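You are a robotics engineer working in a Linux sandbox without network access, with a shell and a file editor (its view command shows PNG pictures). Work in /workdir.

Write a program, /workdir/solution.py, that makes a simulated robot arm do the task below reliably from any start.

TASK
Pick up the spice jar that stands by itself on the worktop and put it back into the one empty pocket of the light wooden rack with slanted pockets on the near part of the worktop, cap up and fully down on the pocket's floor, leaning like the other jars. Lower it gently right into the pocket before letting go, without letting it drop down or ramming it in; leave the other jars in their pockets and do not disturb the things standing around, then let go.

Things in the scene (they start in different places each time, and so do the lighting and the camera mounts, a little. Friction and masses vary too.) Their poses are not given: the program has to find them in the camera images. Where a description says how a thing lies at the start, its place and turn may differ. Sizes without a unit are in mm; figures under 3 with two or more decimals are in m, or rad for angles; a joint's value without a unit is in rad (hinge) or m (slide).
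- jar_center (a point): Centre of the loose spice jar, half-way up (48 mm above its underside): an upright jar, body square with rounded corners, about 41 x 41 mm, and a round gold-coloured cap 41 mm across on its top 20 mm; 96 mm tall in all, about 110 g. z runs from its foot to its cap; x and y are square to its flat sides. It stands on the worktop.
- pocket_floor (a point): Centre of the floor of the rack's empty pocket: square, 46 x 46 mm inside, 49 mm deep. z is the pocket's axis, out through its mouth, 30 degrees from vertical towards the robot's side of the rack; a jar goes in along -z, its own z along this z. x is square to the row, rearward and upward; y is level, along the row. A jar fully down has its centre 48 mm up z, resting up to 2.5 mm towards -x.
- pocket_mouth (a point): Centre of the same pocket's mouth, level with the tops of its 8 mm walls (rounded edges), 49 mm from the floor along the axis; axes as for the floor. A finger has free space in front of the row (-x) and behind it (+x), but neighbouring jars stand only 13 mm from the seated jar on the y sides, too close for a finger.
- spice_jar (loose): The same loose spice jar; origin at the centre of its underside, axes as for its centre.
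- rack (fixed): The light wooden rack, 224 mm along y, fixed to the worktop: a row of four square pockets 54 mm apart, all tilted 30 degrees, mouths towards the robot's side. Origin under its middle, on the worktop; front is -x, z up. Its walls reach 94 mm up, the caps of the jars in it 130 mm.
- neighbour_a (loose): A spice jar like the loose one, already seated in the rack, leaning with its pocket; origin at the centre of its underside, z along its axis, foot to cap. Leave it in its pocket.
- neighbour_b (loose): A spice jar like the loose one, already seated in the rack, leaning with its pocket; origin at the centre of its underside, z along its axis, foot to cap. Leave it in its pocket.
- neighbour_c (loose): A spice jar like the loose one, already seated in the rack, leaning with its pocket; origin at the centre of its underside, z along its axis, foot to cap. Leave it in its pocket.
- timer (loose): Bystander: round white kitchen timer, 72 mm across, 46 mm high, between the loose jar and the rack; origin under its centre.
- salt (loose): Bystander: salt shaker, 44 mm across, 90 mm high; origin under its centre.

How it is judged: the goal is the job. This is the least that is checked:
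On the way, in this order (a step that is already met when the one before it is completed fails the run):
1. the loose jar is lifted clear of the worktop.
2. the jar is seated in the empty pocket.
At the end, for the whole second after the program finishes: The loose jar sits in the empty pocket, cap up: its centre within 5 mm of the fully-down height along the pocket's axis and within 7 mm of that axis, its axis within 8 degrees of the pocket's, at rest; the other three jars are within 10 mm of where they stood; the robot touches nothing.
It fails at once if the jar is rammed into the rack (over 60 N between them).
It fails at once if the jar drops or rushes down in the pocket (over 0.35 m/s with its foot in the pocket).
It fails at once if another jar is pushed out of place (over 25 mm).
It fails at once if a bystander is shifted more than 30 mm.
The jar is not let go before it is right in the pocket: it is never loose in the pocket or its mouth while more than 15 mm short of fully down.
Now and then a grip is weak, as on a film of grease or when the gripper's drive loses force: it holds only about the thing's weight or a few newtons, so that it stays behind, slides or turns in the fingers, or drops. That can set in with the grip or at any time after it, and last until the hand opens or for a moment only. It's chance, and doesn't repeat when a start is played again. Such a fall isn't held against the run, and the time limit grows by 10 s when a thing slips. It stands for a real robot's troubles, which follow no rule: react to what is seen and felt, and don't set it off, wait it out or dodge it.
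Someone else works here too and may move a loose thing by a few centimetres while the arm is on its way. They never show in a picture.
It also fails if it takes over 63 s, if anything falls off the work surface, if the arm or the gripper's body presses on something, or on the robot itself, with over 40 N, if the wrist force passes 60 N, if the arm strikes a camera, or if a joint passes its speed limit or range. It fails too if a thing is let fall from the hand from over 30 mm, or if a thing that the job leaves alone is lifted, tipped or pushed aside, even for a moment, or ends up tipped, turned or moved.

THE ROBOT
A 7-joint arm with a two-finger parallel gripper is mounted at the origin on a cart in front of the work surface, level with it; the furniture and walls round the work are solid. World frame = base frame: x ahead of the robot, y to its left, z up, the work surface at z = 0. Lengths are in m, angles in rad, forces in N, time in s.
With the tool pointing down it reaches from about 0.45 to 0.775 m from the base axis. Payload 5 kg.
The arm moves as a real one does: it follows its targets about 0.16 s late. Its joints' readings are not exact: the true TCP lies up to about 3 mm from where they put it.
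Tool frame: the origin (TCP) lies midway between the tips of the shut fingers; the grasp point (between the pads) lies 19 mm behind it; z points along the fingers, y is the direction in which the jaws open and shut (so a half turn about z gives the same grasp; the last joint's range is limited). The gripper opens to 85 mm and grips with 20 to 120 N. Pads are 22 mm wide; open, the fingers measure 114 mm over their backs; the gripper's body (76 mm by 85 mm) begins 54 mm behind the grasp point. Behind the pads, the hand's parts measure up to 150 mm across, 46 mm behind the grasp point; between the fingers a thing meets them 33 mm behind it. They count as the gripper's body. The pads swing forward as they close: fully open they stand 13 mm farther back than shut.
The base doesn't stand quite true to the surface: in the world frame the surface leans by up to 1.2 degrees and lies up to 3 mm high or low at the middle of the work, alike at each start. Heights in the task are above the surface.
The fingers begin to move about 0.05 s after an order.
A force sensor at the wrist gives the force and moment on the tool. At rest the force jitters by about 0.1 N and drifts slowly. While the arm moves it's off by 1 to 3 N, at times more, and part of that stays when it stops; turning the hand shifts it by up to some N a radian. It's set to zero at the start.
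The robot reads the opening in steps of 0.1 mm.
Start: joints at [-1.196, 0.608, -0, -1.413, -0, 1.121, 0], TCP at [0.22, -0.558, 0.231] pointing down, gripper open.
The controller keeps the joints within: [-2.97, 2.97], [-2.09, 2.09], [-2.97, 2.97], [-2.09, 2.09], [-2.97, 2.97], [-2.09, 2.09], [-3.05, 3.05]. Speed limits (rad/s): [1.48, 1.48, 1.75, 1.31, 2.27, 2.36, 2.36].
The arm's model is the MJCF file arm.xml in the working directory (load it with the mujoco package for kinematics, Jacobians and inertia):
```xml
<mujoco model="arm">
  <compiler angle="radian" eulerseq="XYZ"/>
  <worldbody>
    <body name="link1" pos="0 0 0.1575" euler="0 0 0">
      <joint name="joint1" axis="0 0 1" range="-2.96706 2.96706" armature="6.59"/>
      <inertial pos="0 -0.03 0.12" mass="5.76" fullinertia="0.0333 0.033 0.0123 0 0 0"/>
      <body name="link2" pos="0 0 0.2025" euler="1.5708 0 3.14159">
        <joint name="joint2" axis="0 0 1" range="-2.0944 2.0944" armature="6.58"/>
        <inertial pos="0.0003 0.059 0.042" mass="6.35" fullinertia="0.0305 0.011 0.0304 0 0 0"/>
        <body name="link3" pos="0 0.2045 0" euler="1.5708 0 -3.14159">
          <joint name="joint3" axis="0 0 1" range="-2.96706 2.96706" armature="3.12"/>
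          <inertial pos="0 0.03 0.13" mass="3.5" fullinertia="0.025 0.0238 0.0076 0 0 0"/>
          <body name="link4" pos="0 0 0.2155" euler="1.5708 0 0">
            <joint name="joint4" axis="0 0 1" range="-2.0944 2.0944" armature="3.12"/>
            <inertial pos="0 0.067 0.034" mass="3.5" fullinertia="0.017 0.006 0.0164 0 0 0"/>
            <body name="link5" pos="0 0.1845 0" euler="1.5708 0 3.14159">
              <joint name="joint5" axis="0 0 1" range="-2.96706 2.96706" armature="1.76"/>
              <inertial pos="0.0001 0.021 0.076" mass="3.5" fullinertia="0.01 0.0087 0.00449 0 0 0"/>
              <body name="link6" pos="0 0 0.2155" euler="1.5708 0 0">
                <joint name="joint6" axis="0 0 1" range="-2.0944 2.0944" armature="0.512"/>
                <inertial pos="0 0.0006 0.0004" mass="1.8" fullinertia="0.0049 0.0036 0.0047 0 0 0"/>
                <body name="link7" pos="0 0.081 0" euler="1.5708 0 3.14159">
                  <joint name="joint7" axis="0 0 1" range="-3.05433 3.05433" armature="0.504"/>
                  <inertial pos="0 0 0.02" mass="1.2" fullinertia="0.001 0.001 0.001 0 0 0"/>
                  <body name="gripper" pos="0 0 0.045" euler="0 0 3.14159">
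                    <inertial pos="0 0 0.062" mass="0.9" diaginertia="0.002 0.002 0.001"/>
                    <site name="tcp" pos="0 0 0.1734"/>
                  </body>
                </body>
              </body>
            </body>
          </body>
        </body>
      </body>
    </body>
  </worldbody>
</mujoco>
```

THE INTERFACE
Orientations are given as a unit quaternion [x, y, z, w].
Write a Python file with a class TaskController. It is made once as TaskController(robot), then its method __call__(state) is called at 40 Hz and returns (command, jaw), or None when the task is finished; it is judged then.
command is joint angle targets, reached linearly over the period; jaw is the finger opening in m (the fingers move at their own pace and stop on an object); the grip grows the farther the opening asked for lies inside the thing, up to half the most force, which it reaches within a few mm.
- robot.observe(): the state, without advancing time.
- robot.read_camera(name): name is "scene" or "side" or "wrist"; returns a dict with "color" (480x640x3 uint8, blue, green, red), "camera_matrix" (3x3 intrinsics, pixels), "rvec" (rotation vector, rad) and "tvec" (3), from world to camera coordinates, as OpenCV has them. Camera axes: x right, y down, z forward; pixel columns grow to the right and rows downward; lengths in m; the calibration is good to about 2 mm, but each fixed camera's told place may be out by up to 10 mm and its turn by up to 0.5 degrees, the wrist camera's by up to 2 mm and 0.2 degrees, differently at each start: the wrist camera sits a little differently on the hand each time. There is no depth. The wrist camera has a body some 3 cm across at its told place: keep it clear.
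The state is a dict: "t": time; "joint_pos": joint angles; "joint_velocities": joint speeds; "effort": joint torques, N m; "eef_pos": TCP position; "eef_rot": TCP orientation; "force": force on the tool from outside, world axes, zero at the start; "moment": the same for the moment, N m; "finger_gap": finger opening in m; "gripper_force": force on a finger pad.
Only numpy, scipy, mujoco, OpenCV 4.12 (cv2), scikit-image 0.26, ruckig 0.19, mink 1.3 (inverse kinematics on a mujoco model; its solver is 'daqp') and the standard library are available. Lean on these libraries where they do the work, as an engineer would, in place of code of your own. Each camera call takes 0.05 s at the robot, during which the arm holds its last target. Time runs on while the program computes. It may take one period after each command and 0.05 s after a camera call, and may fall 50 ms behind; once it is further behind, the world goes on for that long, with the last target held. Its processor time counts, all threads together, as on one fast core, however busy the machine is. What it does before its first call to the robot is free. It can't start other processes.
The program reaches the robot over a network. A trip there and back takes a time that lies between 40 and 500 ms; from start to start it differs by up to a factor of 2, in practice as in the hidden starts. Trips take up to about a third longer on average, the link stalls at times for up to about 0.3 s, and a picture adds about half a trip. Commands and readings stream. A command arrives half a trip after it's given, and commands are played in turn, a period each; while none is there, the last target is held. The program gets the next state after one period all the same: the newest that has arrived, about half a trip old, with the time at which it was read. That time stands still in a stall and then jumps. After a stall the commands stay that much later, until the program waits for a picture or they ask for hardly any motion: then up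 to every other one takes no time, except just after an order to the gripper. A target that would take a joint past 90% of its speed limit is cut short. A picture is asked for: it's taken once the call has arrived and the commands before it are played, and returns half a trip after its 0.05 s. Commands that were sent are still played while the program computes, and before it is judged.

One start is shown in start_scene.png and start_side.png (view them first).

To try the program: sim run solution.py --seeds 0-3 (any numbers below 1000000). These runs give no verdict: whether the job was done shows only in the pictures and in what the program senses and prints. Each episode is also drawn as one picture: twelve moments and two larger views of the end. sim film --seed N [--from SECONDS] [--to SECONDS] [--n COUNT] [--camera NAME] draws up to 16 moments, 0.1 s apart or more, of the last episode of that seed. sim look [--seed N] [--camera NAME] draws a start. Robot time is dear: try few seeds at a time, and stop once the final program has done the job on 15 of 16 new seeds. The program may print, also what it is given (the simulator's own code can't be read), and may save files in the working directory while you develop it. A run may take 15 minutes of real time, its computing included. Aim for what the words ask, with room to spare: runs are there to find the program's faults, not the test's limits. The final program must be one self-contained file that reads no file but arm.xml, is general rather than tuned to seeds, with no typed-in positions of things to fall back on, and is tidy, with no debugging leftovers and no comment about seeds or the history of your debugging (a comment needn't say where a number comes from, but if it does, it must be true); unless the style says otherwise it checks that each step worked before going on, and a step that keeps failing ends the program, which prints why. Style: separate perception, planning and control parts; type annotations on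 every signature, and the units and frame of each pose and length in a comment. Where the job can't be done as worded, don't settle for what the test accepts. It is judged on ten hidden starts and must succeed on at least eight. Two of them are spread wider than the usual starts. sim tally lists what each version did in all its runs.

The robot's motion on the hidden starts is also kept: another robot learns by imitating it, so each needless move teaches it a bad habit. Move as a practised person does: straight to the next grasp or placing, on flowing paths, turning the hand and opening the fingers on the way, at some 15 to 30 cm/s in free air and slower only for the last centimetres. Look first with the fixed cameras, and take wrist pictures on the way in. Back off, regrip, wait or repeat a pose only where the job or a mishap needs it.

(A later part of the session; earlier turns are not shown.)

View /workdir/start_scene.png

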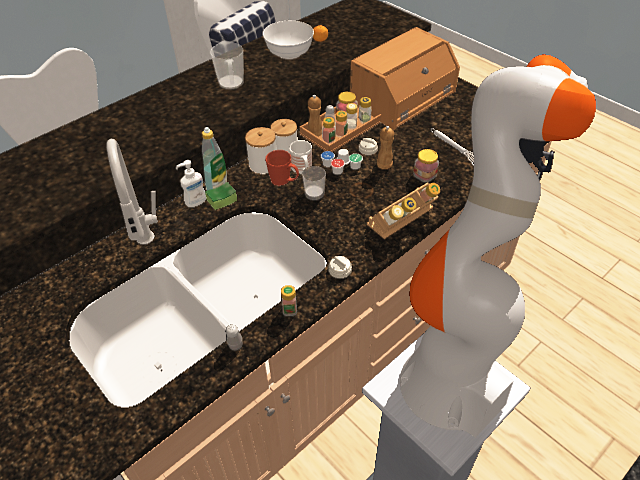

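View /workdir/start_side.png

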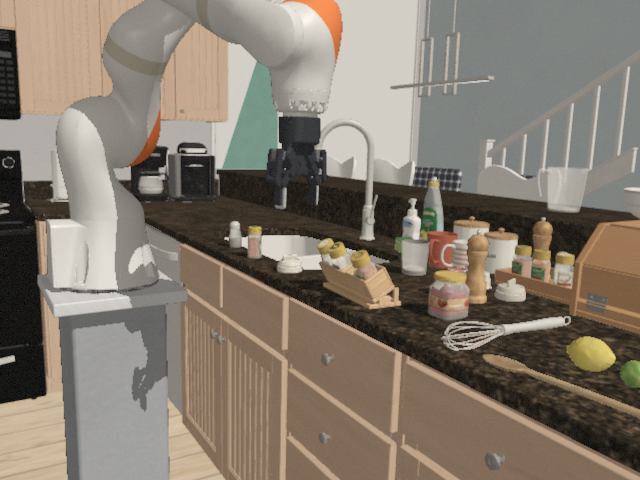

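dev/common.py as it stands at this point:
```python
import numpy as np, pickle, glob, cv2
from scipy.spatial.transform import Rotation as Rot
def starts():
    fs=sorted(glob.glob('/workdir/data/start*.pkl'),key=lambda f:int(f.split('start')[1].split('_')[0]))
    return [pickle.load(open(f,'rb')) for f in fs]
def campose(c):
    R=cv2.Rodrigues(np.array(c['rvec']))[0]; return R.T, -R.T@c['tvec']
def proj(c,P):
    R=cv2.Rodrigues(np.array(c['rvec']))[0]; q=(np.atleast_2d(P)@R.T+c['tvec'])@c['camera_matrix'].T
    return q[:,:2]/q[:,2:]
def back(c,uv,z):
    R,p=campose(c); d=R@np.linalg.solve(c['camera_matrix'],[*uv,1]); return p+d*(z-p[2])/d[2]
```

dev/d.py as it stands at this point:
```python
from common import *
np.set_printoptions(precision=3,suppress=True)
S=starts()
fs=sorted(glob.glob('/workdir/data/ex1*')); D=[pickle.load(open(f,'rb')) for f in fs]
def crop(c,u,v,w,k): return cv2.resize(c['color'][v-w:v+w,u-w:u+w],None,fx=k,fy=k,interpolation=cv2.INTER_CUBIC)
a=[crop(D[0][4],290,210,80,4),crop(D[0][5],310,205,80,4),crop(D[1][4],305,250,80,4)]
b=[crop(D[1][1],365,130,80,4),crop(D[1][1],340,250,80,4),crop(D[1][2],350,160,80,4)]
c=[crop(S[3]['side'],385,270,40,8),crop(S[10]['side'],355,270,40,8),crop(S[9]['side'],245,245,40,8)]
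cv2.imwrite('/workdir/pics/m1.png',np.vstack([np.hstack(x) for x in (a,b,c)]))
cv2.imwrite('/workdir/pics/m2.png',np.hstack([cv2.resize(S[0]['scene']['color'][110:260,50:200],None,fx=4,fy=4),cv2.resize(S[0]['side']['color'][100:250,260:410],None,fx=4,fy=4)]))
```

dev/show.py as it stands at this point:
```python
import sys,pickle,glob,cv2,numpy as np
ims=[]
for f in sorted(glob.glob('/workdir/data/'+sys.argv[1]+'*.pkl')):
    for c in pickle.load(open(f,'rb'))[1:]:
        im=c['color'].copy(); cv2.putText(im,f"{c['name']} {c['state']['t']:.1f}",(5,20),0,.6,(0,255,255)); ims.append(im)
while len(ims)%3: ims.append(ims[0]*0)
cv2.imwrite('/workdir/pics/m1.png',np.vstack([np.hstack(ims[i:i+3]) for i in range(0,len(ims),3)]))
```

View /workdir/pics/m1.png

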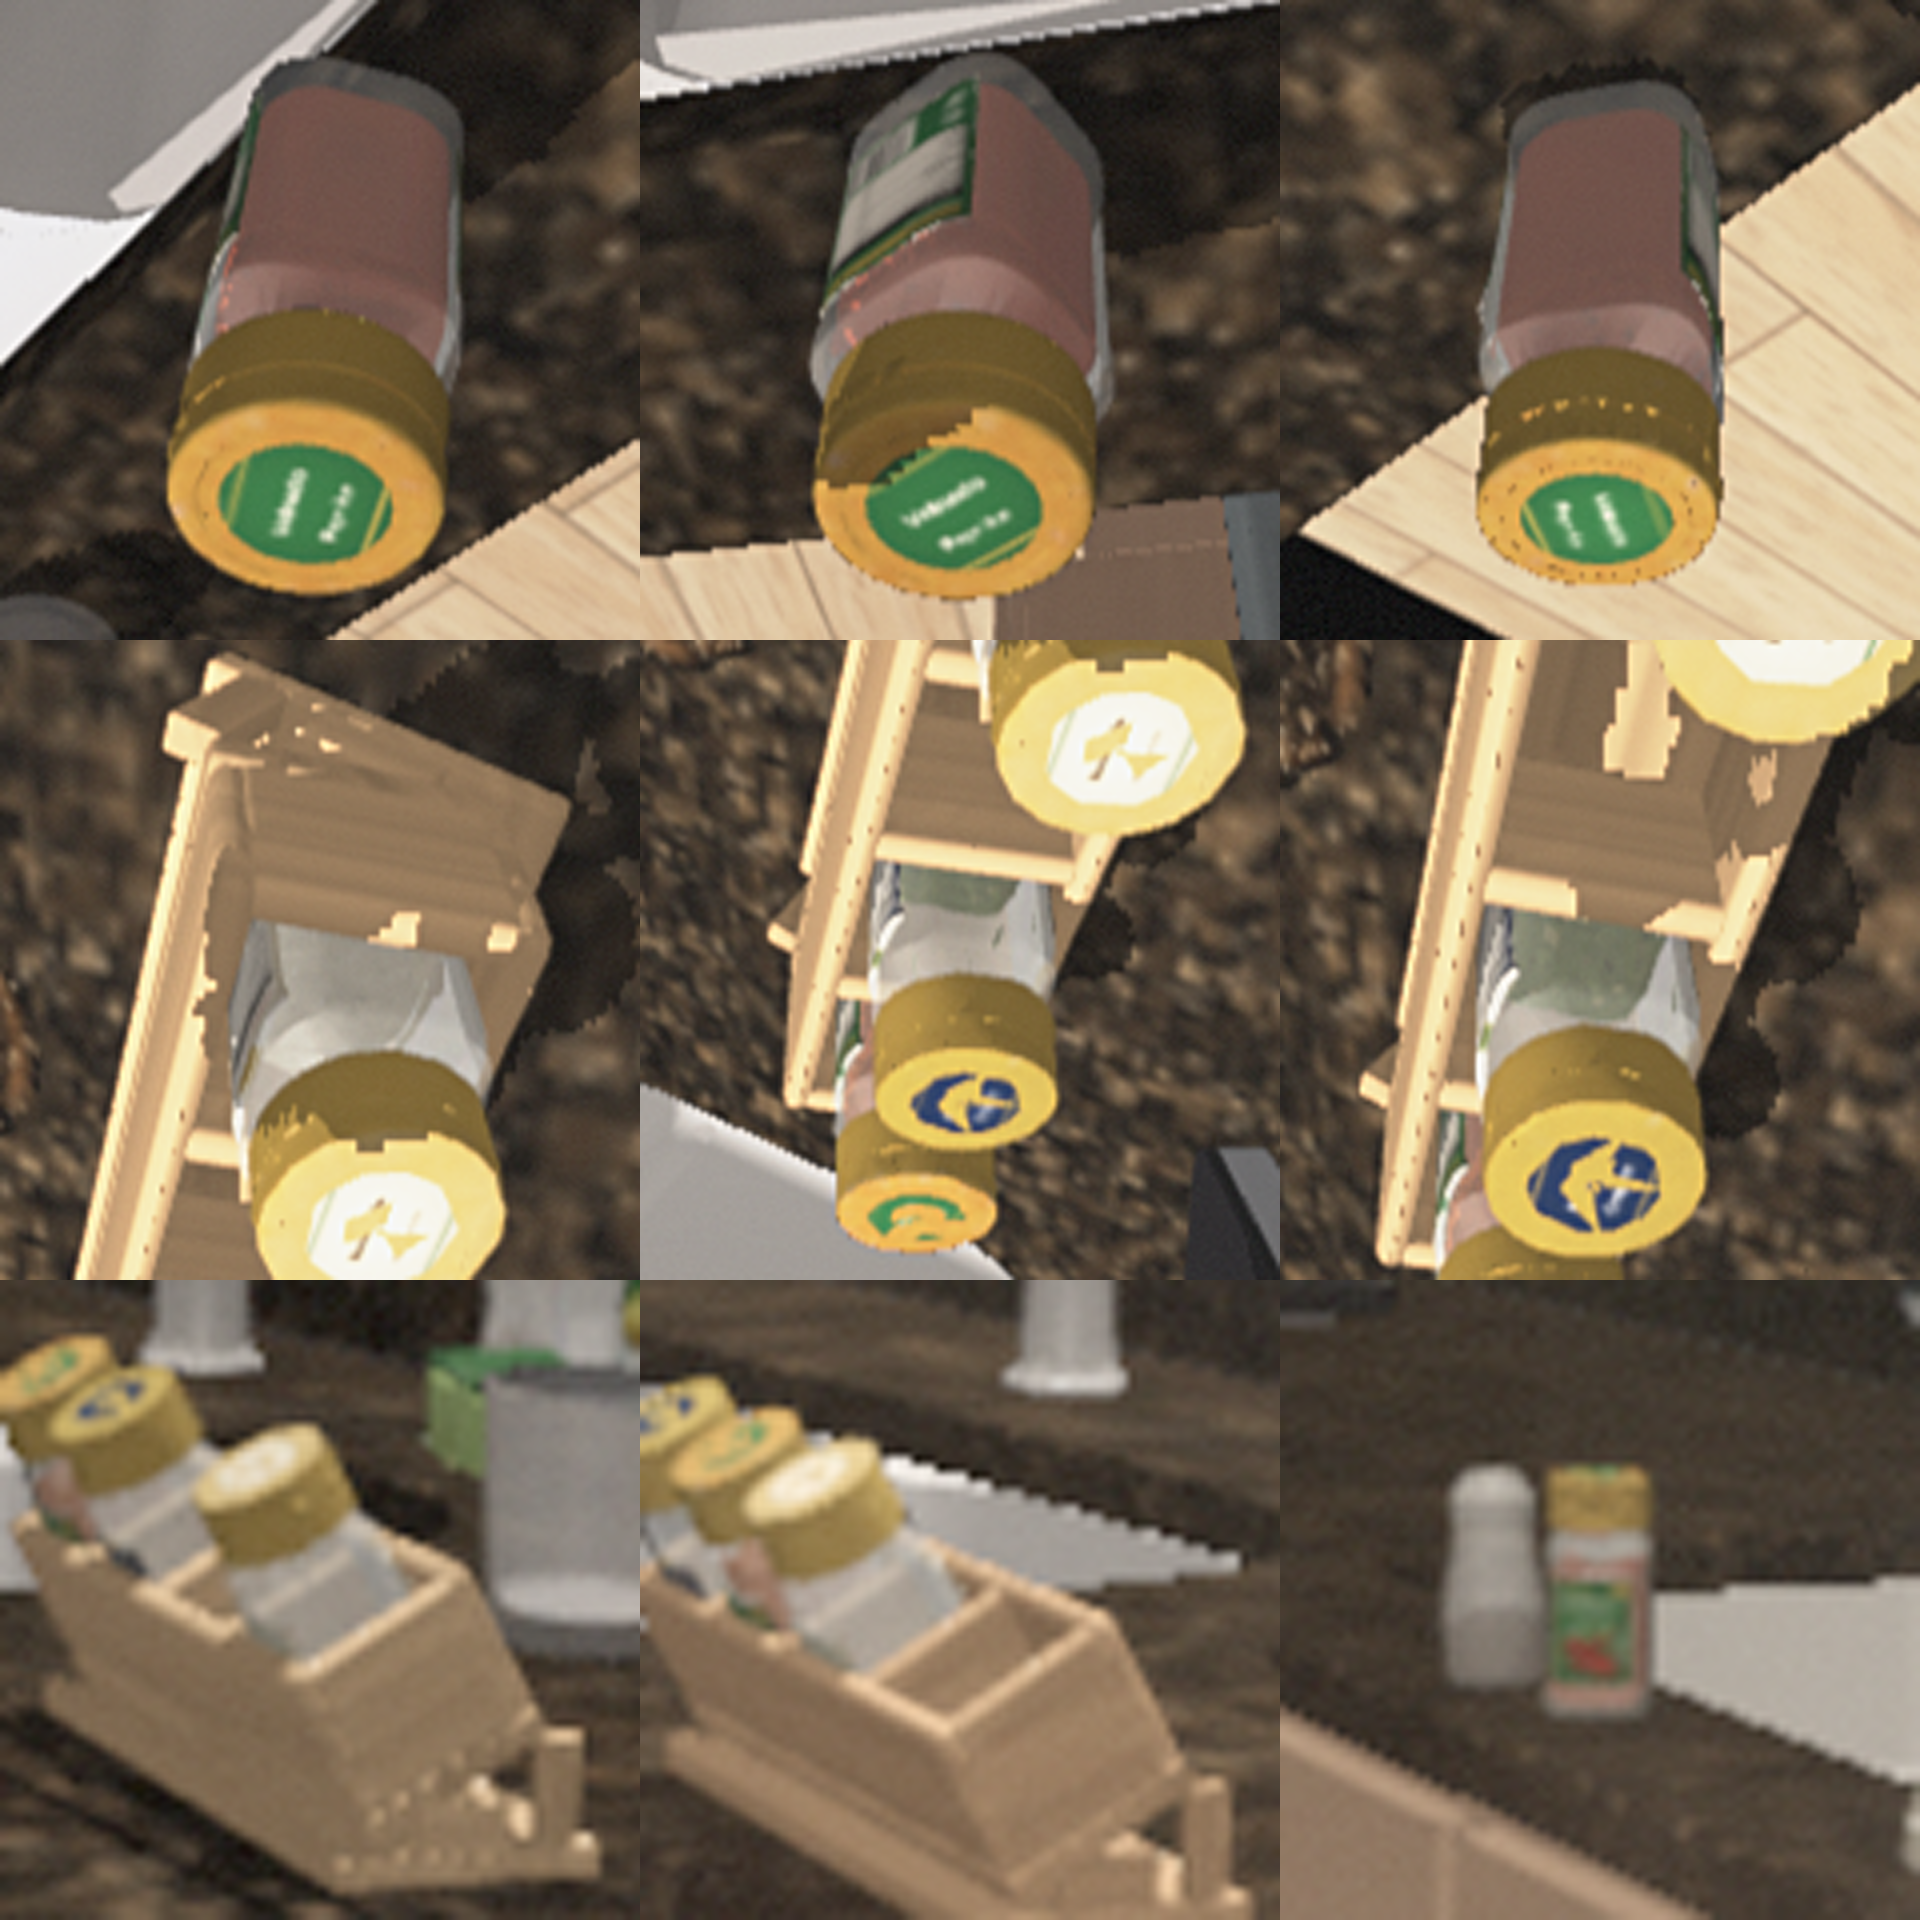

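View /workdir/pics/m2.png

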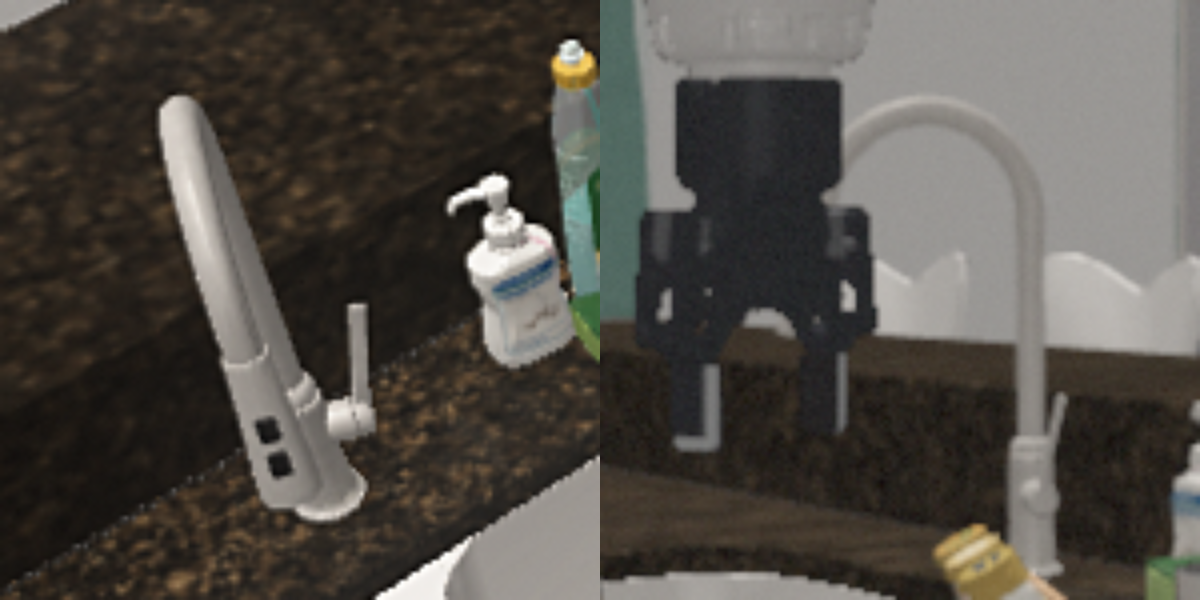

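```bash
cd /workdir/dev; cat > per.py <<'E'
from __future__ import annotations
import itertools
from dataclasses import dataclass
import numpy as np, cv2
from scipy.spatial.transform import Rotation
from scipy.optimize import least_squares
from skimage.feature import peak_local_max
cv2.setNumThreads(1)
CAP_RADIUS=.0205; JAR_HEIGHT=.096; CAP_BOTTOM=.076; PITCH=.054; TILT=np.radians(30); FLOOR_HEIGHT=.0365
def shift(x=0.,y=0.,z=0.):
    M=np.eye(4);M[:3,3]=x,y,z;return M
def turn(a,ang):
    M=np.eye(4);M[:3,:3]=Rotation.from_euler(a,ang).as_matrix();return M
def twist(v):
    M=shift(*v[:3]);M[:3,:3]=cv2.Rodrigues(np.asarray(v[3:],float))[0];return M
def apply(M,P): return P@M[:3,:3].T+M[:3,3]
inv=np.linalg.inv
class View:
    def __init__(s,c):
        s.K=np.array(c['camera_matrix']); s.W=twist(np.r_[c['tvec'],c['rvec']]); s.pose=inv(s.W); s.eye=s.pose[:3,3]
        s.color=c['color'].astype(np.float32); b,g,r=cv2.split(s.color)
        s.gold=np.clip(((g-b)/(r+20)-.24)/.14,0,1)*np.clip((r-.7*g)/(.2*g+1),0,1)*np.clip((r-35)/20,0,1)
    def project(s,P):
        q=apply(s.W,P)@s.K.T; return q[...,:2]/np.maximum(q[...,2:],1e-3)
    def sample(s,im,uv):
        return cv2.remap(im,uv.astype(np.float32),None,cv2.INTER_LINEAR)
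    def at_height(s,uv,z):
        d=s.pose[:3,:3]@np.linalg.solve(s.K,[*uv,1]); return s.eye+d*(z-s.eye[2])/d[2]
def find_caps(v,z=.11):
    st=.002; X,Y=np.meshgrid(np.arange(.25,.85,st),np.arange(-.7,.7,st),indexing='ij'); G=np.dstack([X,Y,X*0+z])
    top=v.sample(v.gold,v.project(G))
    r=np.hypot(*np.mgrid[-16:17,-16:17])*st
    a=(r>.012)&(r<.0205); b=(r>.026)&(r<.032)
    sc=cv2.filter2D(top,-1,(a/a.sum()-b/b.sum()).astype('f'))
    pk=peak_local_max(sc,min_distance=12,threshold_abs=.3,num_peaks=12)
    return [(G[i,j],sc[i,j]) for i,j in pk if np.hypot(*G[i,j,:2])<.8]
def seat(k): return shift(0,(k-1.5)*PITCH,0)   # in row frame
def cap_outline(v,M,R=None,z0=None):
    R=R or CAP_RADIUS; z0=z0 or CAP_BOTTOM
    e=apply(inv(M),v.eye); az=np.arctan2(e[1],e[0]); half=np.arccos(min(1,R/np.hypot(*e[:2])))
    a=np.linspace(-np.pi,np.pi,48,endpoint=False); near=abs(a)<half
    z=np.where(near,z0,JAR_HEIGHT) if e[2]>JAR_HEIGHT else None
    rad=np.c_[np.cos(a+az),np.sin(a+az),0*a]; P=R*rad+np.outer(z,[0,0,1]); Tn=np.cross([0,0,1],rad)
    s=np.repeat([-half,half],3)+az; zs=np.tile(np.linspace(z0,JAR_HEIGHT,5)[1:-1],2)
    P=np.r_[P,np.c_[R*np.cos(s),R*np.sin(s),zs]]; Tn=np.r_[Tn,np.tile([0,0,1.],(6,1))]
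    Pw=apply(M,P); uv=v.project(Pw); t=v.project(apply(M,P+1e-4*Tn))-uv; n=np.c_[t[:,1],-t[:,0]]; n/=np.linalg.norm(n,axis=1,keepdims=True)+1e-12
    n*=np.sign(np.sum(n*(uv-uv.mean(0)),1))[:,None]
    return P,uv,n
def cap_edges(v,uv,n,reach):
    s=np.arange(-reach-3,reach+3.01,.5); g=v.sample(v.gold,uv[:,None]+s[None,:,None]*n[:,None])
    k=np.r_[np.ones(6),0,-np.ones(6)][None]/6
    step=cv2.filter2D(g,-1,k)[:,6:-6]; i=np.argmax(step-.1*abs(s[6:-6])/reach,1); ok=step[np.arange(len(i)),i]>.45
    d=s[6:-6][i]; f=np.arange(-2.5,2.51,.25)
    c=v.sample(v.color,uv[:,None]+(d[:,None]+f)[...,None]*n[:,None]); ci,co=c[:,:3].mean(1),c[:,-3:].mean(1)
    w=np.einsum('nsc,nc->ns',c-co[:,None],ci-co)/(np.sum((ci-co)**2,1)[:,None]+1)
    d=d+(np.clip(w,0,1).mean(1)-.5)*5.25
    e=uv+d[:,None]*n
    ok&=(e>4).all(1)&(e<[635,475]).all(1)
    return e,ok
def fit_caps(v,M,parts,sig,reaches=(12,5,3),dbg=None):
    x=np.zeros(6); sig=np.array(sig)
    for reach in reaches:
        Mx=M@twist(x*sig); O=[cap_outline(v,Mx@p) for p in parts]; H=[cv2.convexHull(o[1].astype('f')) for o in O]
        P,E,N,cnt=[],[],[],[]
        for i,(p,(pts,uv,n)) in enumerate(zip(parts,O)):
            e,ok=cap_edges(v,uv,n,reach)
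            for j,h in enumerate(H):
                if j!=i: ok&=np.array([cv2.pointPolygonTest(h,u,True)<-4 for u in uv.tolist()])
            P.append(apply(p,pts[ok]));E.append(e[ok]);N.append(n[ok]);cnt.append(ok.sum())
        P,E,N=map(np.vstack,(P,E,N))
        res=lambda x:np.sum((v.project(apply(M@twist(x*sig),P))-E)*N,1)
        w=np.ones(len(P))
        for it in range(4):
            r=res(x); J=np.array([(res(x+d)-r)/1e-3 for d in np.eye(6)*1e-3]).T
            w=1/(1+(r/(reach/(2+it)))**2)/.7**2
            x=x-np.linalg.solve(J.T@(w[:,None]*J)+np.eye(6),J.T@(w*r)+x)
    r=res(x)
    if dbg is not None:
        for e,q in zip(E,r): cv2.circle(dbg,tuple(((e+.5)*2*8).astype(int)),10,(255,0,0) if abs(q)<1 else (0,0,255),-1,cv2.LINE_AA,3)
    return M@twist(x*sig),cnt,(abs(r)<1).sum(),np.median(abs(r)) if len(r) else 9
E
cat > e.py <<'E'
from common import *
from per import *
import time
np.set_printoptions(precision=4,suppress=True,linewidth=200)
for d in starts():
    t=time.time();v=View(d['scene']); print([(*p[:2].round(3).tolist(),round(float(s),2)) for p,s in find_caps(v)],round(time.time()-t,3))
fs=sorted(glob.glob('/workdir/data/ex1*')); D=[pickle.load(open(f,'rb')) for f in fs]
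out=[]
for ep in D:
  for c in ep[1:]:
    v=View(c); dbg=cv2.resize(c['color'],None,fx=2,fy=2); print(c['name'])
    rack='rack' in c['name']
    for p,s in find_caps(v,.112 if rack else .088):
        M=shift(*p)@(turn('z',-.3)@turn('y',-TILT) if rack else np.eye(4))@shift(z=-.086)
        t=time.time();M,*q=fit_caps(v,M@shift(z=.086),[shift(z=-.086)],[.01,.01,.01,.03,.03,1e-4],dbg=dbg)
        print('  ',p,round(s,2),M[:3,3],M[:3,2],q,round(time.time()-t,3))
    out.append(dbg[:700,400:1000])
cv2.imwrite('/workdir/pics/m1.png',np.vstack([np.hstack([out[i] for i in r]) for r in ([0,3,5],[6,8,9])]))
E
python e.py
```

View /workdir/pics/m1.png

```text
[(0.414, 0.128, 0.69), (0.602, -0.162, 0.63), (0.546, -0.248, 0.55), (0.536, -0.554, 0.47), (0.568, -0.198, 0.39)] 0.06
[(0.464, 0.192, 0.75), (0.478, -0.222, 0.62), (0.492, -0.162, 0.54), (0.542, -0.536, 0.47), (0.514, -0.112, 0.44)] 0.046
[(0.45, 0.114, 0.76), (0.574, -0.316, 0.57), (0.566, -0.246, 0.52), (0.558, -0.548, 0.45), (0.574, -0.14, 0.45)] 0.035
[(0.43, 0.094, 0.74), (0.53, -0.278, 0.64), (0.496, -0.438, 0.53), (0.518, -0.336, 0.47)] 0.035
[(0.432, -0.012, 0.72), (0.51, -0.222, 0.62), (0.558, -0.132, 0.53), (0.554, -0.562, 0.47), (0.486, -0.272, 0.42)] 0.037
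[(0.482, 0.054, 0.73), (0.478, -0.312, 0.63), (0.454, -0.436, 0.47), (0.46, -0.366, 0.35)] 0.036
[(0.448, 0.112, 0.72), (0.592, -0.302, 0.68), (0.614, -0.184, 0.57), (0.598, -0.236, 0.36)] 0.037
[(0.408, 0.116, 0.72), (0.424, -0.438, 0.71), (0.464, -0.338, 0.49), (0.474, -0.272, 0.48), (0.536, -0.554, 0.45)] 0.034
[(0.442, 0.158, 0.72), (0.536, -0.208, 0.61), (0.514, -0.372, 0.5), (0.528, -0.268, 0.44)] 0.035
[(0.442, 0.254, 0.67), (0.55, -0.23, 0.63), (0.528, -0.282, 0.5), (0.488, -0.38, 0.5), (0.554, -0.556, 0.44)] 0.035
[(0.472, 0.22, 0.75), (0.424, -0.28, 0.62), (0.416, -0.33, 0.53), (0.548, -0.55, 0.46), (0.41, -0.384, 0.37)] 0.036
[(0.442, 0.222, 0.75), (0.51, -0.248, 0.65), (0.442, -0.398, 0.54), (0.466, -0.346, 0.48), (0.552, -0.562, 0.44)] 0.034
rackL
   [ 0.482 -0.232  0.112] 0.83 [ 0.4829 -0.2338  0.1114] [-0.4688  0.171   0.8666] [[np.int64(54)], np.int64(50), np.float64(0.29749292025325813)] 0.009
   [ 0.504 -0.182  0.112] 0.68 [ 0.5047 -0.185   0.1109] [-0.4629  0.1628  0.8713] [[np.int64(50)], np.int64(49), np.float64(0.2495158515038427)] 0.008
   [ 0.768 -0.094  0.112] 0.43 [ 0.7625 -0.0999  0.1266] [-0.4696  0.1596  0.8683] [[np.int64(24)], np.int64(18), np.float64(0.8036147937912685)] 0.007
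rackL2
   [ 0.504 -0.182  0.112] 0.54 [ 0.5041 -0.1841  0.1114] [-0.4709  0.1597  0.8676] [[np.int64(29)], np.int64(28), np.float64(0.19410198706091783)] 0.007
   [ 0.78  -0.066  0.112] 0.47 [ 0.7795 -0.0699  0.1241] [-0.474   0.1511  0.8675] [[np.int64(22)], np.int64(14), np.float64(0.6094530244224301)] 0.007
   [ 0.528 -0.136  0.112] 0.4 [ 0.5261 -0.1355  0.1103] [-0.474   0.1555  0.8667] [[np.int64(41)], np.int64(39), np.float64(0.2235567791719727)] 0.007
far
   [0.486 0.166 0.088] 0.58 [0.4857 0.166  0.0774] [-0.0049  0.0024  1.    ] [[np.int64(50)], np.int64(49), np.float64(0.1299476810757672)] 0.008
near
   [0.494 0.182 0.088] 0.55 [0.4943 0.1823 0.0788] [0.0121 0.004  0.9999] [[np.int64(52)], np.int64(51), np.float64(0.17789167800260025)] 0.008
near2
   [0.494 0.18  0.088] 0.51 [0.4934 0.18   0.0788] [-0.0053  0.018   0.9998] [[np.int64(54)], np.int64(51), np.float64(0.27631726489609665)] 0.008
rackL
   [ 0.512 -0.34   0.112] 0.55 [ 0.512  -0.3391  0.1158] [-0.4782  0.1362  0.8676] [[np.int64(41)], np.int64(40), np.float64(0.20500147217032497)] 0.008
   [ 0.526 -0.282  0.112] 0.55 [ 0.5252 -0.2837  0.1137] [-0.4771  0.1303  0.8691] [[np.int64(46)], np.int64(39), np.float64(0.3344606627248107)] 0.007
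   [ 0.492 -0.44   0.112] 0.38 [ 0.4884 -0.4424  0.1156] [-0.4915  0.1373  0.86  ] [[np.int64(36)], np.int64(35), np.float64(0.14516020194184984)] 0.007
rackL2
   [ 0.528 -0.274  0.112] 0.56 [ 0.5234 -0.2853  0.1145] [-0.4936  0.1029  0.8636] [[np.int64(49)], np.int64(45), np.float64(0.21354338018888586)] 0.008
   [ 0.51  -0.34   0.112] 0.51 [ 0.5113 -0.3373  0.1147] [-0.4775  0.1424  0.867 ] [[np.int64(44)], np.int64(43), np.float64(0.2252669960141453)] 0.007
   [ 0.492 -0.44   0.112] 0.45 [ 0.4883 -0.4406  0.1135] [-0.4901  0.1344  0.8612] [[np.int64(38)], np.int64(35), np.float64(0.3394251692824303)] 0.007
   [ 0.778 -0.176  0.112] 0.39 [ 0.7869 -0.1737  0.1191] [-0.4484  0.1633  0.8788] [[np.int64(36)], np.int64(13), np.float64(1.3736527406016057)] 0.007
far
   [0.426 0.104 0.088] 0.61 [0.4256 0.1042 0.0782] [-0.0085  0.0115  0.9999] [[np.int64(54)], np.int64(52), np.float64(0.16943423565822124)] 0.008
near
   [0.424 0.104 0.088] 0.59 [0.4251 0.1031 0.0799] [-0.0184  0.0135  0.9997] [[np.int64(54)], np.int64(51), np.float64(0.1889260445078675)] 0.008
near2
   [0.422 0.102 0.088] 0.54 [0.4251 0.102  0.0804] [-0.0228  0.0206  0.9995] [[np.int64(52)], np.int64(49), np.float64(0.23244441909930247)] 0.008
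```

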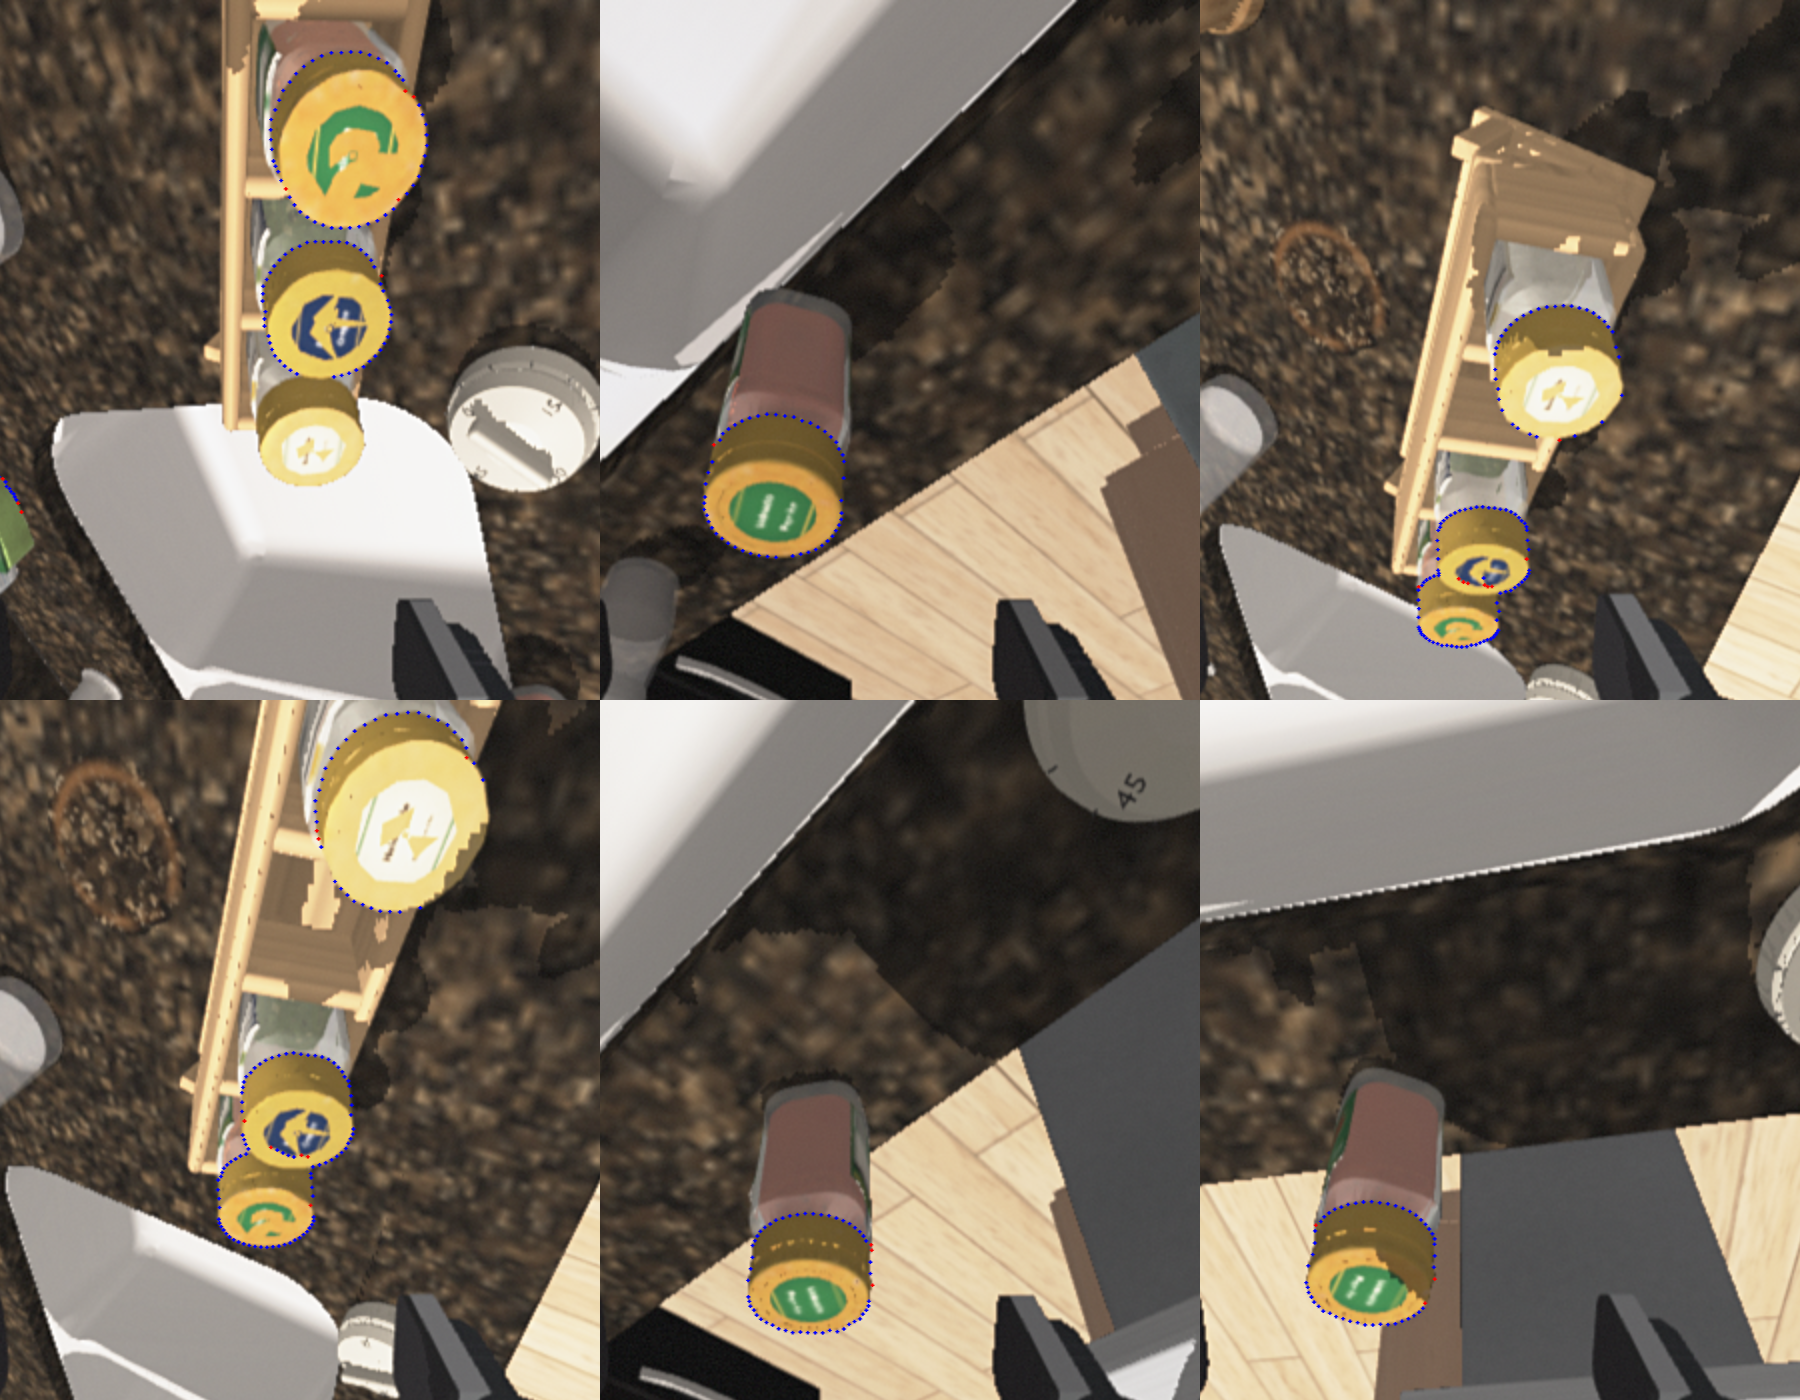

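```bash
cd /workdir/dev; cat > proto.in <<'E'
import mujoco, mink, pickle
from scipy.ndimage import maximum_filter
VMAX=np.array([1.48,1.48,1.75,1.31,2.27,2.36,2.36]); DT=.025
def cap_map(v,z):
    st=.002; X,Y=np.meshgrid(np.arange(.25,.85,st),np.arange(-.7,.7,st),indexing='ij'); G=np.dstack([X,Y,X*0+z])
    top=v.sample(v.gold,v.project(G)); r=np.hypot(*np.mgrid[-16:17,-16:17])*st
    a=(r>.012)&(r<.0205); b=(r>.026)&(r<.032)
    return G,cv2.filter2D(top,-1,(a/a.sum()-b/b.sum()).astype('f'))
def find_rack(v):
    caps=[p for p,s in find_caps(v,.112)]; b,g,r=cv2.split(v.color)
    wood=np.clip((r-70)/50,0,1)*(abs((g-b)/(r+20)-.23)<.09)
    a=np.linspace(0,2*np.pi,16,endpoint=False); ring=np.c_[.0165*np.cos(a),.0165*np.sin(a),a*0+.094]
    rim=np.c_[.027*np.clip(1.5*np.cos(a),-1,1),.027*np.clip(1.5*np.sin(a),-1,1),a*0+.047]
    H=[]
    for p,q in itertools.permutations(caps,2):
        d=q-p; n=round(np.linalg.norm(d)/PITCH)
        if d[1]<abs(d[0])*.6 or not 1<=n<=3 or abs(np.linalg.norm(d)-n*PITCH)>.018: continue
        for i in range(4-n):
            row=shift(*(p+q)/2)@turn('z',np.arctan2(-d[0],d[1]))@turn('y',-TILT)@shift(.0025,(1.5-i-n/2)*PITCH,-.086)
            gs=np.array([v.sample(v.gold,v.project(apply(row@seat(k),ring))[None]).mean() for k in range(4)])
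            for k in set(range(4))-{i,i+n}:
                w=v.sample(wood.astype('f'),v.project(apply(row@seat(k),rim))[None]).mean()
                H.append((gs.sum()-2*gs[k]+w,k,row))
    H.sort(key=lambda h:-h[0]); best=[]
    for s,k,row in H[:1]:
        row,*q=fit_rack(v,row,k,[.015,.015,.004,.01,.01,.06],(5,3,2)); print('rack',round(s,2),k,[(round(h[0],2),h[1]) for h in H[1:6]],row[:3,3].round(4),q)
    return row,k
def fit_rack(v,row,k,sig,reaches):
    L=row@shift(z=.086)@turn('y',TILT); back=inv(L)@row
    L,*q=fit_caps(v,L,[back@seat(j)@shift(-.0025) for j in range(4) if j!=k],sig,reaches)
    return L@back,*q
def label_yaw(v,M):
    x=np.linspace(-.011,.011,45); X,Y=np.meshgrid(x,x); c=v.sample(v.color,v.project(apply(M,np.dstack([X,Y,X*0+.096]))))
    w=cv2.GaussianBlur(c[...,0]/(c[...,1]+5),None,2.2); gy,gx=np.gradient(w); m=np.hypot(X,Y)<.009
    z=((gx+1j*gy)**2)[m]; return np.angle(z.sum())/2,abs(z.sum())/abs(z).sum()
class Arm:
    def __init__(s):
        s.m=mujoco.MjModel.from_xml_path('/workdir/arm.xml'); s.c=mink.Configuration(s.m)
        s.t=mink.FrameTask('tcp','site',1.,.3,lm_damping=.01); s.p=mink.PostureTask(s.m,cost=np.array([0,0,.003,0,0,0,0])+1e-4); s.p.set_target(np.zeros(7))
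        s.l=[mink.ConfigurationLimit(s.m,min_distance_from_limits=.02)]
    def fk(s,q):
        s.c.update(q); return s.c.get_transform_frame_to_world('tcp','site').as_matrix()
    def ik(s,M,q):
        s.c.update(q); s.t.set_target(mink.SE3.from_matrix(M))
        for i in range(40):
            v=mink.solve_ik(s.c,[s.t,s.p],1.,'daqp',damping=1e-5,limits=s.l)
            v*=min(1,.4/max(1e-9,abs(v).max())); s.c.integrate_inplace(v,1.)
            if abs(v).max()<1e-3: break
        e=np.linalg.norm(s.t.compute_error(s.c))
        if e>.002: print('ik err',e)
        return s.c.q.copy()
    def traj(s,q,wps):
        t=[0];qs=[q]
        for M,v in wps:
            a=qs[-1];b=s.ik(M,a);qs.append(b)
            t.append(t[-1]+max(1e-3,np.linalg.norm(s.fk(a)[:3,3]-s.fk(b)[:3,3])/v,(abs(a-b)/VMAX/.6).max()))
        tt=np.arange(-.375,t[-1]+.425,.025); k=np.hanning(19)[1:-1];k/=k.sum()
        return np.array([np.convolve(np.interp(tt,t,c),k,'valid') for c in np.array(qs).T]).T
def grip(b,g): return shift(z=g)@turn('y',np.radians(b))@turn('x',np.pi)@shift(z=.021)
def reach(M): return np.linalg.norm(apply(M,np.array([0,0,-.2994]))-[0,0,.36])
def at_pocket(P,side,G,h,x=0):
    piv=max(0,(.049-h)/2)
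    for tau in np.radians(np.arange(0,25,.25)):
        M=P@shift(x,0,h+piv)@turn('y',tau)@shift(z=-piv)@turn('z',side*np.pi/2)@G
        if reach(M)>.4165: break
    return M
class TaskController:
    def __init__(s,r): s.r=r; s.a=Arm(); s.g=None; s.d=[]; s.log=[]; s.jaw=.085; s.ph=''
    def __call__(s,st):
        s.st=st
        if s.g is None: s.q=st['joint_pos'].copy(); s.g=s.run()
        o=next(s.g,None); s.log.append((st,o,s.ph))
        if o is None: pickle.dump((s.d,s.log),open(f'/workdir/data/pr_{int(abs(s.d[0]["tvec"][0])*1e6)}.pkl','wb'))
        return o
    def go(s,wps):
        for q in s.a.traj(s.q,wps): s.q=q; yield q,s.jaw
    def hold(s,n):
        for i in range(n): yield s.q,s.jaw
    def pic(s,n,cam='wrist'):
        c=s.r.read_camera(cam); c['name']=n; c['state']=s.r.observe(); s.d.append(c); s.ph=n; print(n,c['state']['t']); return View(c)
    def jar(s,v,guess):
        p=min((p for p,_ in find_caps(v,.084)),key=lambda p:np.linalg.norm(p-guess))
        M,*q=fit_caps(v,shift(*p),[shift(z=-.086)],[.01,.01,.01,.005,.005,1e-4]); M=shift(*M[:3,3])@shift(z=-.086)
        y,c=label_yaw(v,M); print('jar',M[:3,3].round(4),q,np.degrees(y),c); return M,y
    def run(s):
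        v=s.pic('scene','scene'); w=s.pic('start'); mount=inv(s.a.fk(s.st['joint_pos']))@w.pose
        row,k=find_rack(v); jar=max(((p,sc) for p,sc in find_caps(v,.088) if np.linalg.norm(p-row[:3,3])>.16),key=lambda c:c[1])[0]
        opts=[(sd,b,g) for b,g in [(25,.077),(30,.077),(35,.081),(40,.086)] for sd in (-1,1)]
        side,b,g=next(o for o in opts if reach(row@seat(k)@turn('z',o[0]*np.pi/2)@grip(*o[1:]))>.425); G=grip(b,g); print(side,b)
        A=row@shift(z=.086)@turn('y',.26)@turn('z',side*np.pi/2)@turn('y',.26)@turn('x',np.pi)
        cam=A@mount; A[:3,3]+=A[:3,3]-.25*cam[:3,2]-cam[:3,3]
        s.jaw=.07
        yield from s.go([(A,.28)]); v=s.pic('A0'); find_rack(v); yield from s.hold(8); row,k=find_rack(s.pic('A'))
        n0=np.arctan2(jar[1],jar[0])+side*.87; B=shift(jar[0],jar[1],0)@turn('z',n0)@G@shift(z=-.08)
        yield from s.go([(shift(z=.04)@B@shift(z=-.03),.28),(B,.2)]); s.jar(s.pic('B0'),jar); yield from s.hold(8); M,y=s.jar(s.pic('B'),jar)
        n=min((n for n in y+np.arange(-4,5)*np.pi/2 if reach(M@turn('z',n)@G)>.42),key=lambda n:abs(n-n0)); H=M@turn('z',n)@G
        yield from s.go([(M@turn('z',(n+n0)/2)@G@shift(z=-.06),.2),(H@shift(z=-.025),.15),(H,.08)]); yield from s.hold(6); s.pic('G')
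        s.jaw=0.; yield from s.hold(28); s.pic('closed'); print(s.st['finger_gap'],s.st['gripper_force'])
        yield from s.go([(shift(z=.03)@H,.12)]); s.pic('lift')
        P=row@seat(k); C=at_pocket(P,side,G,.049+.074,.042)
        up=shift(z=.10)@H; mid=C.copy(); mid[:3,3]=(up[:3,3]+C[:3,3])/2; mid[2,3]=C[2,3]; R=Rotation.from_matrix([up[:3,:3],C[:3,:3]]).mean(); mid[:3,:3]=R.as_matrix()
        yield from s.go([(up,.2),(mid,.28),(C,.25)]); yield from s.hold(8); v=s.pic('C')
        tcp=v.pose@inv(mount); J,*q=fit_caps(v,tcp@inv(G)@shift(z=.086),[shift(z=-.086)],[.005,.005,.005,.005,.005,1e-4]); J=J@shift(z=-.086)
        E=G@inv(tcp)@J; print('inhand',E[:3,3].round(4),q); G=inv(J)@tcp
        yield from s.go([(at_pocket(P,side,G,.085,.012),.12),(at_pocket(P,side,G,.06),.08)]); yield from s.hold(8); s.pic('D')
        f0=s.st['force'].copy(); h=.06
        while h>-.008:
            h-=DT*(.015 if h>.04 else .03 if h>.008 else .006); s.q=s.a.ik(at_pocket(P,side,G,h),s.q); yield s.q,s.jaw
            f=P[:3,:3].T@(s.st['force']-f0)
            if np.linalg.norm(f)>6: print('contact',h,f); break
        s.ph='contact'; yield from s.hold(20); s.pic('seat')
        if h<.01:
            s.jaw=.07; yield from s.hold(20); s.pic('open'); yield from s.go([(shift(z=.07)@s.a.fk(s.q),.15)]); yield from s.hold(6); s.pic('end')
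        s.P=P; s.d[0]['P']=P; s.d[0]['G']=G; s.d[0]['row']=row; s.d[0]['k']=k; s.d[0]['mount']=mount
E
cat per.py proto.in > proto.py; python - <<'E'
from proto import *
import common
for d in common.starts(): find_rack(View(d['scene']))
E
cd ..; sim run dev/proto.py --seeds 1-3
```

```text
rack 3.26 0 [(np.float32(2.87), 3), (np.float32(2.79), 0), (np.float32(2.61), 3), (np.float32(2.37), 1), (np.float32(2.21), 0)] [ 0.6054 -0.2539  0.0371] [[np.int64(46), np.int64(37), np.int64(46)], np.int64(95), np.float64(0.48003561815247864)]
rack 3.44 0 [(np.float32(3.09), 3), (np.float32(2.94), 0), (np.float32(2.79), 3), (np.float32(2.43), 0), (np.float32(2.38), 3)] [ 0.5298 -0.2119  0.0386] [[np.int64(45), np.int64(36), np.int64(45)], np.int64(103), np.float64(0.48209298943498674)]
rack 3.26 2 [(np.float32(3.07), 2), (np.float32(2.75), 2), (np.float32(2.4), 3), (np.float32(2.3), 1), (np.float32(2.25), 3)] [ 0.6178 -0.2278  0.0397] [[np.int64(39), np.int64(39), np.int64(50)], np.int64(87), np.float64(0.330956239906475)]
rack 3.2 1 [(np.float32(3.08), 1), (np.float32(2.97), 1), (np.float32(2.51), 0), (np.float32(2.32), 3), (np.float32(2.3), 2)] [ 0.5641 -0.3773  0.039 ] [[np.int64(52), np.int64(40), np.int64(41)], np.int64(94), np.float64(0.4536914789204673)]
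rack 3.26 2 [(np.float32(3.15), 2), (np.float32(2.85), 2), (np.float32(2.46), 1), (np.float32(2.23), 3), (np.float32(2.04), 3)] [ 0.5694 -0.226   0.0377] [[np.int64(43), np.int64(44), np.int64(54)], np.int64(111), np.float64(0.5399304231018249)]
rack 3.01 3 [(np.float32(2.46), 0), (np.float32(2.3), 2), (np.float32(2.13), 3), (np.float32(1.9), 3), (np.float32(1.65), 0)] [ 0.5193 -0.365   0.0384] [[np.int64(41), np.int64(28), np.int64(42)], np.int64(82), np.float64(0.6605598620483937)]
rack 2.82 0 [(np.float32(2.79), 0), (np.float32(2.77), 3), (np.float32(2.75), 3), (np.float32(2.22), 3), (np.float32(2.15), 0)] [ 0.6418 -0.2836  0.0392] [[np.int64(42), np.int64(30), np.int64(43)], np.int64(97), np.float64(0.5464904921499495)]
rack 3.16 1 [(np.float32(2.17), 1), (np.float32(2.03), 1), (np.float32(1.99), 2), (np.float32(1.98), 1), (np.float32(1.82), 0)] [ 0.4966 -0.3767  0.0363] [[np.int64(54), np.int64(42), np.int64(42)], np.int64(87), np.float64(0.7546684127985871)]
rack 3.24 1 [(np.float32(3.15), 1), (np.float32(2.96), 1), (np.float32(2.49), 0), (np.float32(2.32), 3), (np.float32(2.28), 2)] [ 0.5772 -0.305   0.0397] [[np.int64(54), np.int64(41), np.int64(41)], np.int64(95), np.float64(0.564786796221096)]
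rack 3.17 1 [(np.float32(3.17), 1), (np.float32(3.06), 1), (np.float32(2.48), 0), (np.float32(2.3), 2), (np.float32(2.1), 3)] [ 0.5676 -0.3312  0.0372] [[np.int64(54), np.int64(44), np.int64(43)], np.int64(101), np.float64(0.5433680474722947)]
rack 2.72 0 [(np.float32(2.71), 0), (np.float32(2.71), 3), (np.float32(2.7), 3), (np.float32(2.7), 3), (np.float32(2.59), 0)] [ 0.4614 -0.3703  0.0399] [[np.int64(38), np.int64(24), np.int64(39)], np.int64(66), np.float64(0.7092433981341671)]
rack 3.08 2 [(np.float32(2.78), 2), (np.float32(2.39), 2), (np.float32(1.98), 3), (np.float32(1.91), 1), (np.float32(1.58), 0)] [ 0.5236 -0.3478  0.039 ] [[np.int64(43), np.int64(43), np.int64(54)], np.int64(118), np.float64(0.48368176903654225)]
seed 1: ran (16.08 s, 0.06 s of it while the program computed)
  peaks (forces smoothed over 0.04 s; joint_speed as a share of its limit): {'wrist_N': 8.9, 'joint_speed': 0.42}
  printed:
    scene 0.15
    start 0.3333
    rack 3.26 2 [(np.float32(3.07), 2), (np.float32(2.75), 2), (np.float32(2.4), 3), (np.float32(2.3), 1), (np.float32(2.25), 3)] [ 0.6178 -0.2278  0.0397] [[np.int64(39), np.int64(39), np.int64(50)], np.int64(87), np.float64(0.330956239906475)]
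    -1 25
    A0 2.6333
    rack 2.83 2 [(np.float32(2.62), 2), (np.float32(2.2), 2), (np.float32(2.12), 1), (np.float32(2.04), 0), (np.float32(1.98), 1)] [ 0.6171 -0.24    0.0391] [[np.int64(49), np.int64(54), np.int64(33)], np.int64(131), np.float64(0.27581971443959286)]
    A 3.025
    rack 2.84 2 [(np.float32(2.64), 2), (np.float32(2.32), 2), (np.float32(2.14), 1), (np.float32(1.99), 0), (np.float32(1.99), 3)] [ 0.6172 -0.2398  0.039 ] [[np.int64(49), np.int64(54), np.int64(31)], np.int64(131), np.float64(0.28872727829538464)]
    B0 5.1667
    jar [ 0.4601  0.0964 -0.0064] [[np.int64(27)], np.int64(25), np.float64(0.17518432231413067)] 52.525917 0.7883833
    B 5.5667
    jar [ 0.4599  0.0968 -0.0068] [[np.int64(24)], np.int64(22), np.float64(0.15268641169466557)] 52.88742 0.80722535
    G 7.0083
    closed 7.9
    0.040131 59.458818789571524
    lift 8.7417
    C 11.1583
    inhand [0.0014 0.0023 0.0017] [[np.int64(48)], np.int64(41), np.float64(0.31048364030413694)]
    D 12.725
    contact 0.04012499999999998 [0.14177256 4.51718914 4.4907573 ]
    seat 14.7417
seed 2: stopped at 14.76 s: the force at the wrist passed 60 N (14.76 s, 0.06 s of it while the program computed)
  peaks (forces smoothed over 0.04 s; joint_speed as a share of its limit): {'wrist_N': 61.87, 'joint_speed': 0.42}; upsets: ['spice_jar was moved 19 mm at 4.7 s']
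  printed:
    scene 0.1417
    start 0.3333
    rack 3.44 0 [(np.float32(3.09), 3), (np.float32(2.94), 0), (np.float32(2.79), 3), (np.float32(2.43), 0), (np.float32(2.38), 3)] [ 0.5298 -0.2119  0.0386] [[np.int64(45), np.int64(36), np.int64(45)], np.int64(103), np.float64(0.48209298943498674)]
    -1 25
    A0 2.5333
    rack 3.34 0 [(np.float32(2.94), 1), (np.float32(2.51), 3), (np.float32(2.25), 0), (np.float32(2.01), 2), (np.float32(2.01), 3)] [ 0.5357 -0.2299  0.0371] [[np.int64(48), np.int64(38), np.int64(32)], np.int64(110), np.float64(0.23482918193060257)]
    A 2.9167
    rack 3.38 0 [(np.float32(2.94), 1), (np.float32(2.54), 3), (np.float32(2.25), 0), (np.float32(1.96), 2), (np.float32(1.96), 3)] [ 0.5356 -0.2301  0.0369] [[np.int64(49), np.int64(39), np.int64(32)], np.int64(116), np.float64(0.22977770633978362)]
    B0 5.2083
    jar [ 0.4941  0.1809 -0.0067] [[np.int64(52)], np.int64(50), np.float64(0.2686133787417674)] 27.388325 0.74732745
    B 5.6
    jar [ 0.494   0.1811 -0.0069] [[np.int64(52)], np.int64(50), np.float64(0.2755700405351753)] 27.488312 0.7596852
    G 7.0083
    closed 7.9
    0.040278 59.615575247153174
    lift 8.7667
    C 11.7
    inhand [-0.0011  0.0004  0.001 ] [[np.int64(51)], np.int64(43), np.float64(0.3086427098258895)]
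    D 13.2667
    contact 0.04012499999999998 [-1.02089224  1.23086676 13.88501964]
seed 3: ran (22.17 s, 0.07 s of it while the program computed)
  peaks (forces smoothed over 0.04 s; joint_speed as a share of its limit): {'wrist_N': 59.9, 'joint_speed': 0.45}; upsets: ['spice_jar was moved 25 mm at 4.2 s']
  printed:
    scene 0.175
    start 0.4167
    rack 3.2 1 [(np.float32(3.08), 1), (np.float32(2.97), 1), (np.float32(2.51), 0), (np.float32(2.32), 3), (np.float32(2.3), 2)] [ 0.5641 -0.3773  0.039 ] [[np.int64(52), np.int64(40), np.int64(41)], np.int64(94), np.float64(0.4536914789204673)]
    -1 25
    A0 2.3333
    rack 2.15 1 [(np.float32(2.11), 0), (np.float32(1.86), 0), (np.float32(1.61), 3), (np.float32(1.52), 2), (np.float32(1.38), 3)] [ 0.5515 -0.3723  0.0392] [[np.int64(23), np.int64(43), np.int64(41)], np.int64(103), np.float64(0.2662147127425859)]
    A 2.775
    rack 2.12 1 [(np.float32(2.08), 0), (np.float32(1.8), 0), (np.float32(1.55), 3), (np.float32(1.48), 2), (np.float32(1.32), 3)] [ 0.5514 -0.3722  0.0392] [[np.int64(23), np.int64(44), np.int64(41)], np.int64(105), np.float64(0.31836806240399246)]
    B0 5.3667
    jar [ 0.4244  0.1036 -0.0068] [[np.int64(54)], np.int64(52), np.float64(0.31171964613230063)] 55.538456 0.7742651
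    B 5.8083
    jar [ 0.4246  0.1034 -0.0065] [[np.int64(54)], np.int64(51), np.float64(0.23363217559208133)] 55.73879 0.79059094
    G 7.375
    closed 8.3167
    0.040278 59.25510213710368
    lift 9.2083
    C 12.3
    inhand [0.0011 0.0007 0.0009] [[np.int64(51)], np.int64(47), np.float64(0.27791016209999986)]
    D 13.9167
    contact -0.0028500000000000456 [-1.3568928   0.93879264 11.07634925]
    seat 18.8083
    open 19.55
    end 20.8167
seed 1 drawn, picture: /workdir/pics/film_17_1.png
seed 2 drawn, picture: /workdir/pics/film_17_2.png
seed 3 drawn, picture: /workdir/pics/film_17_3.png
3 run
```

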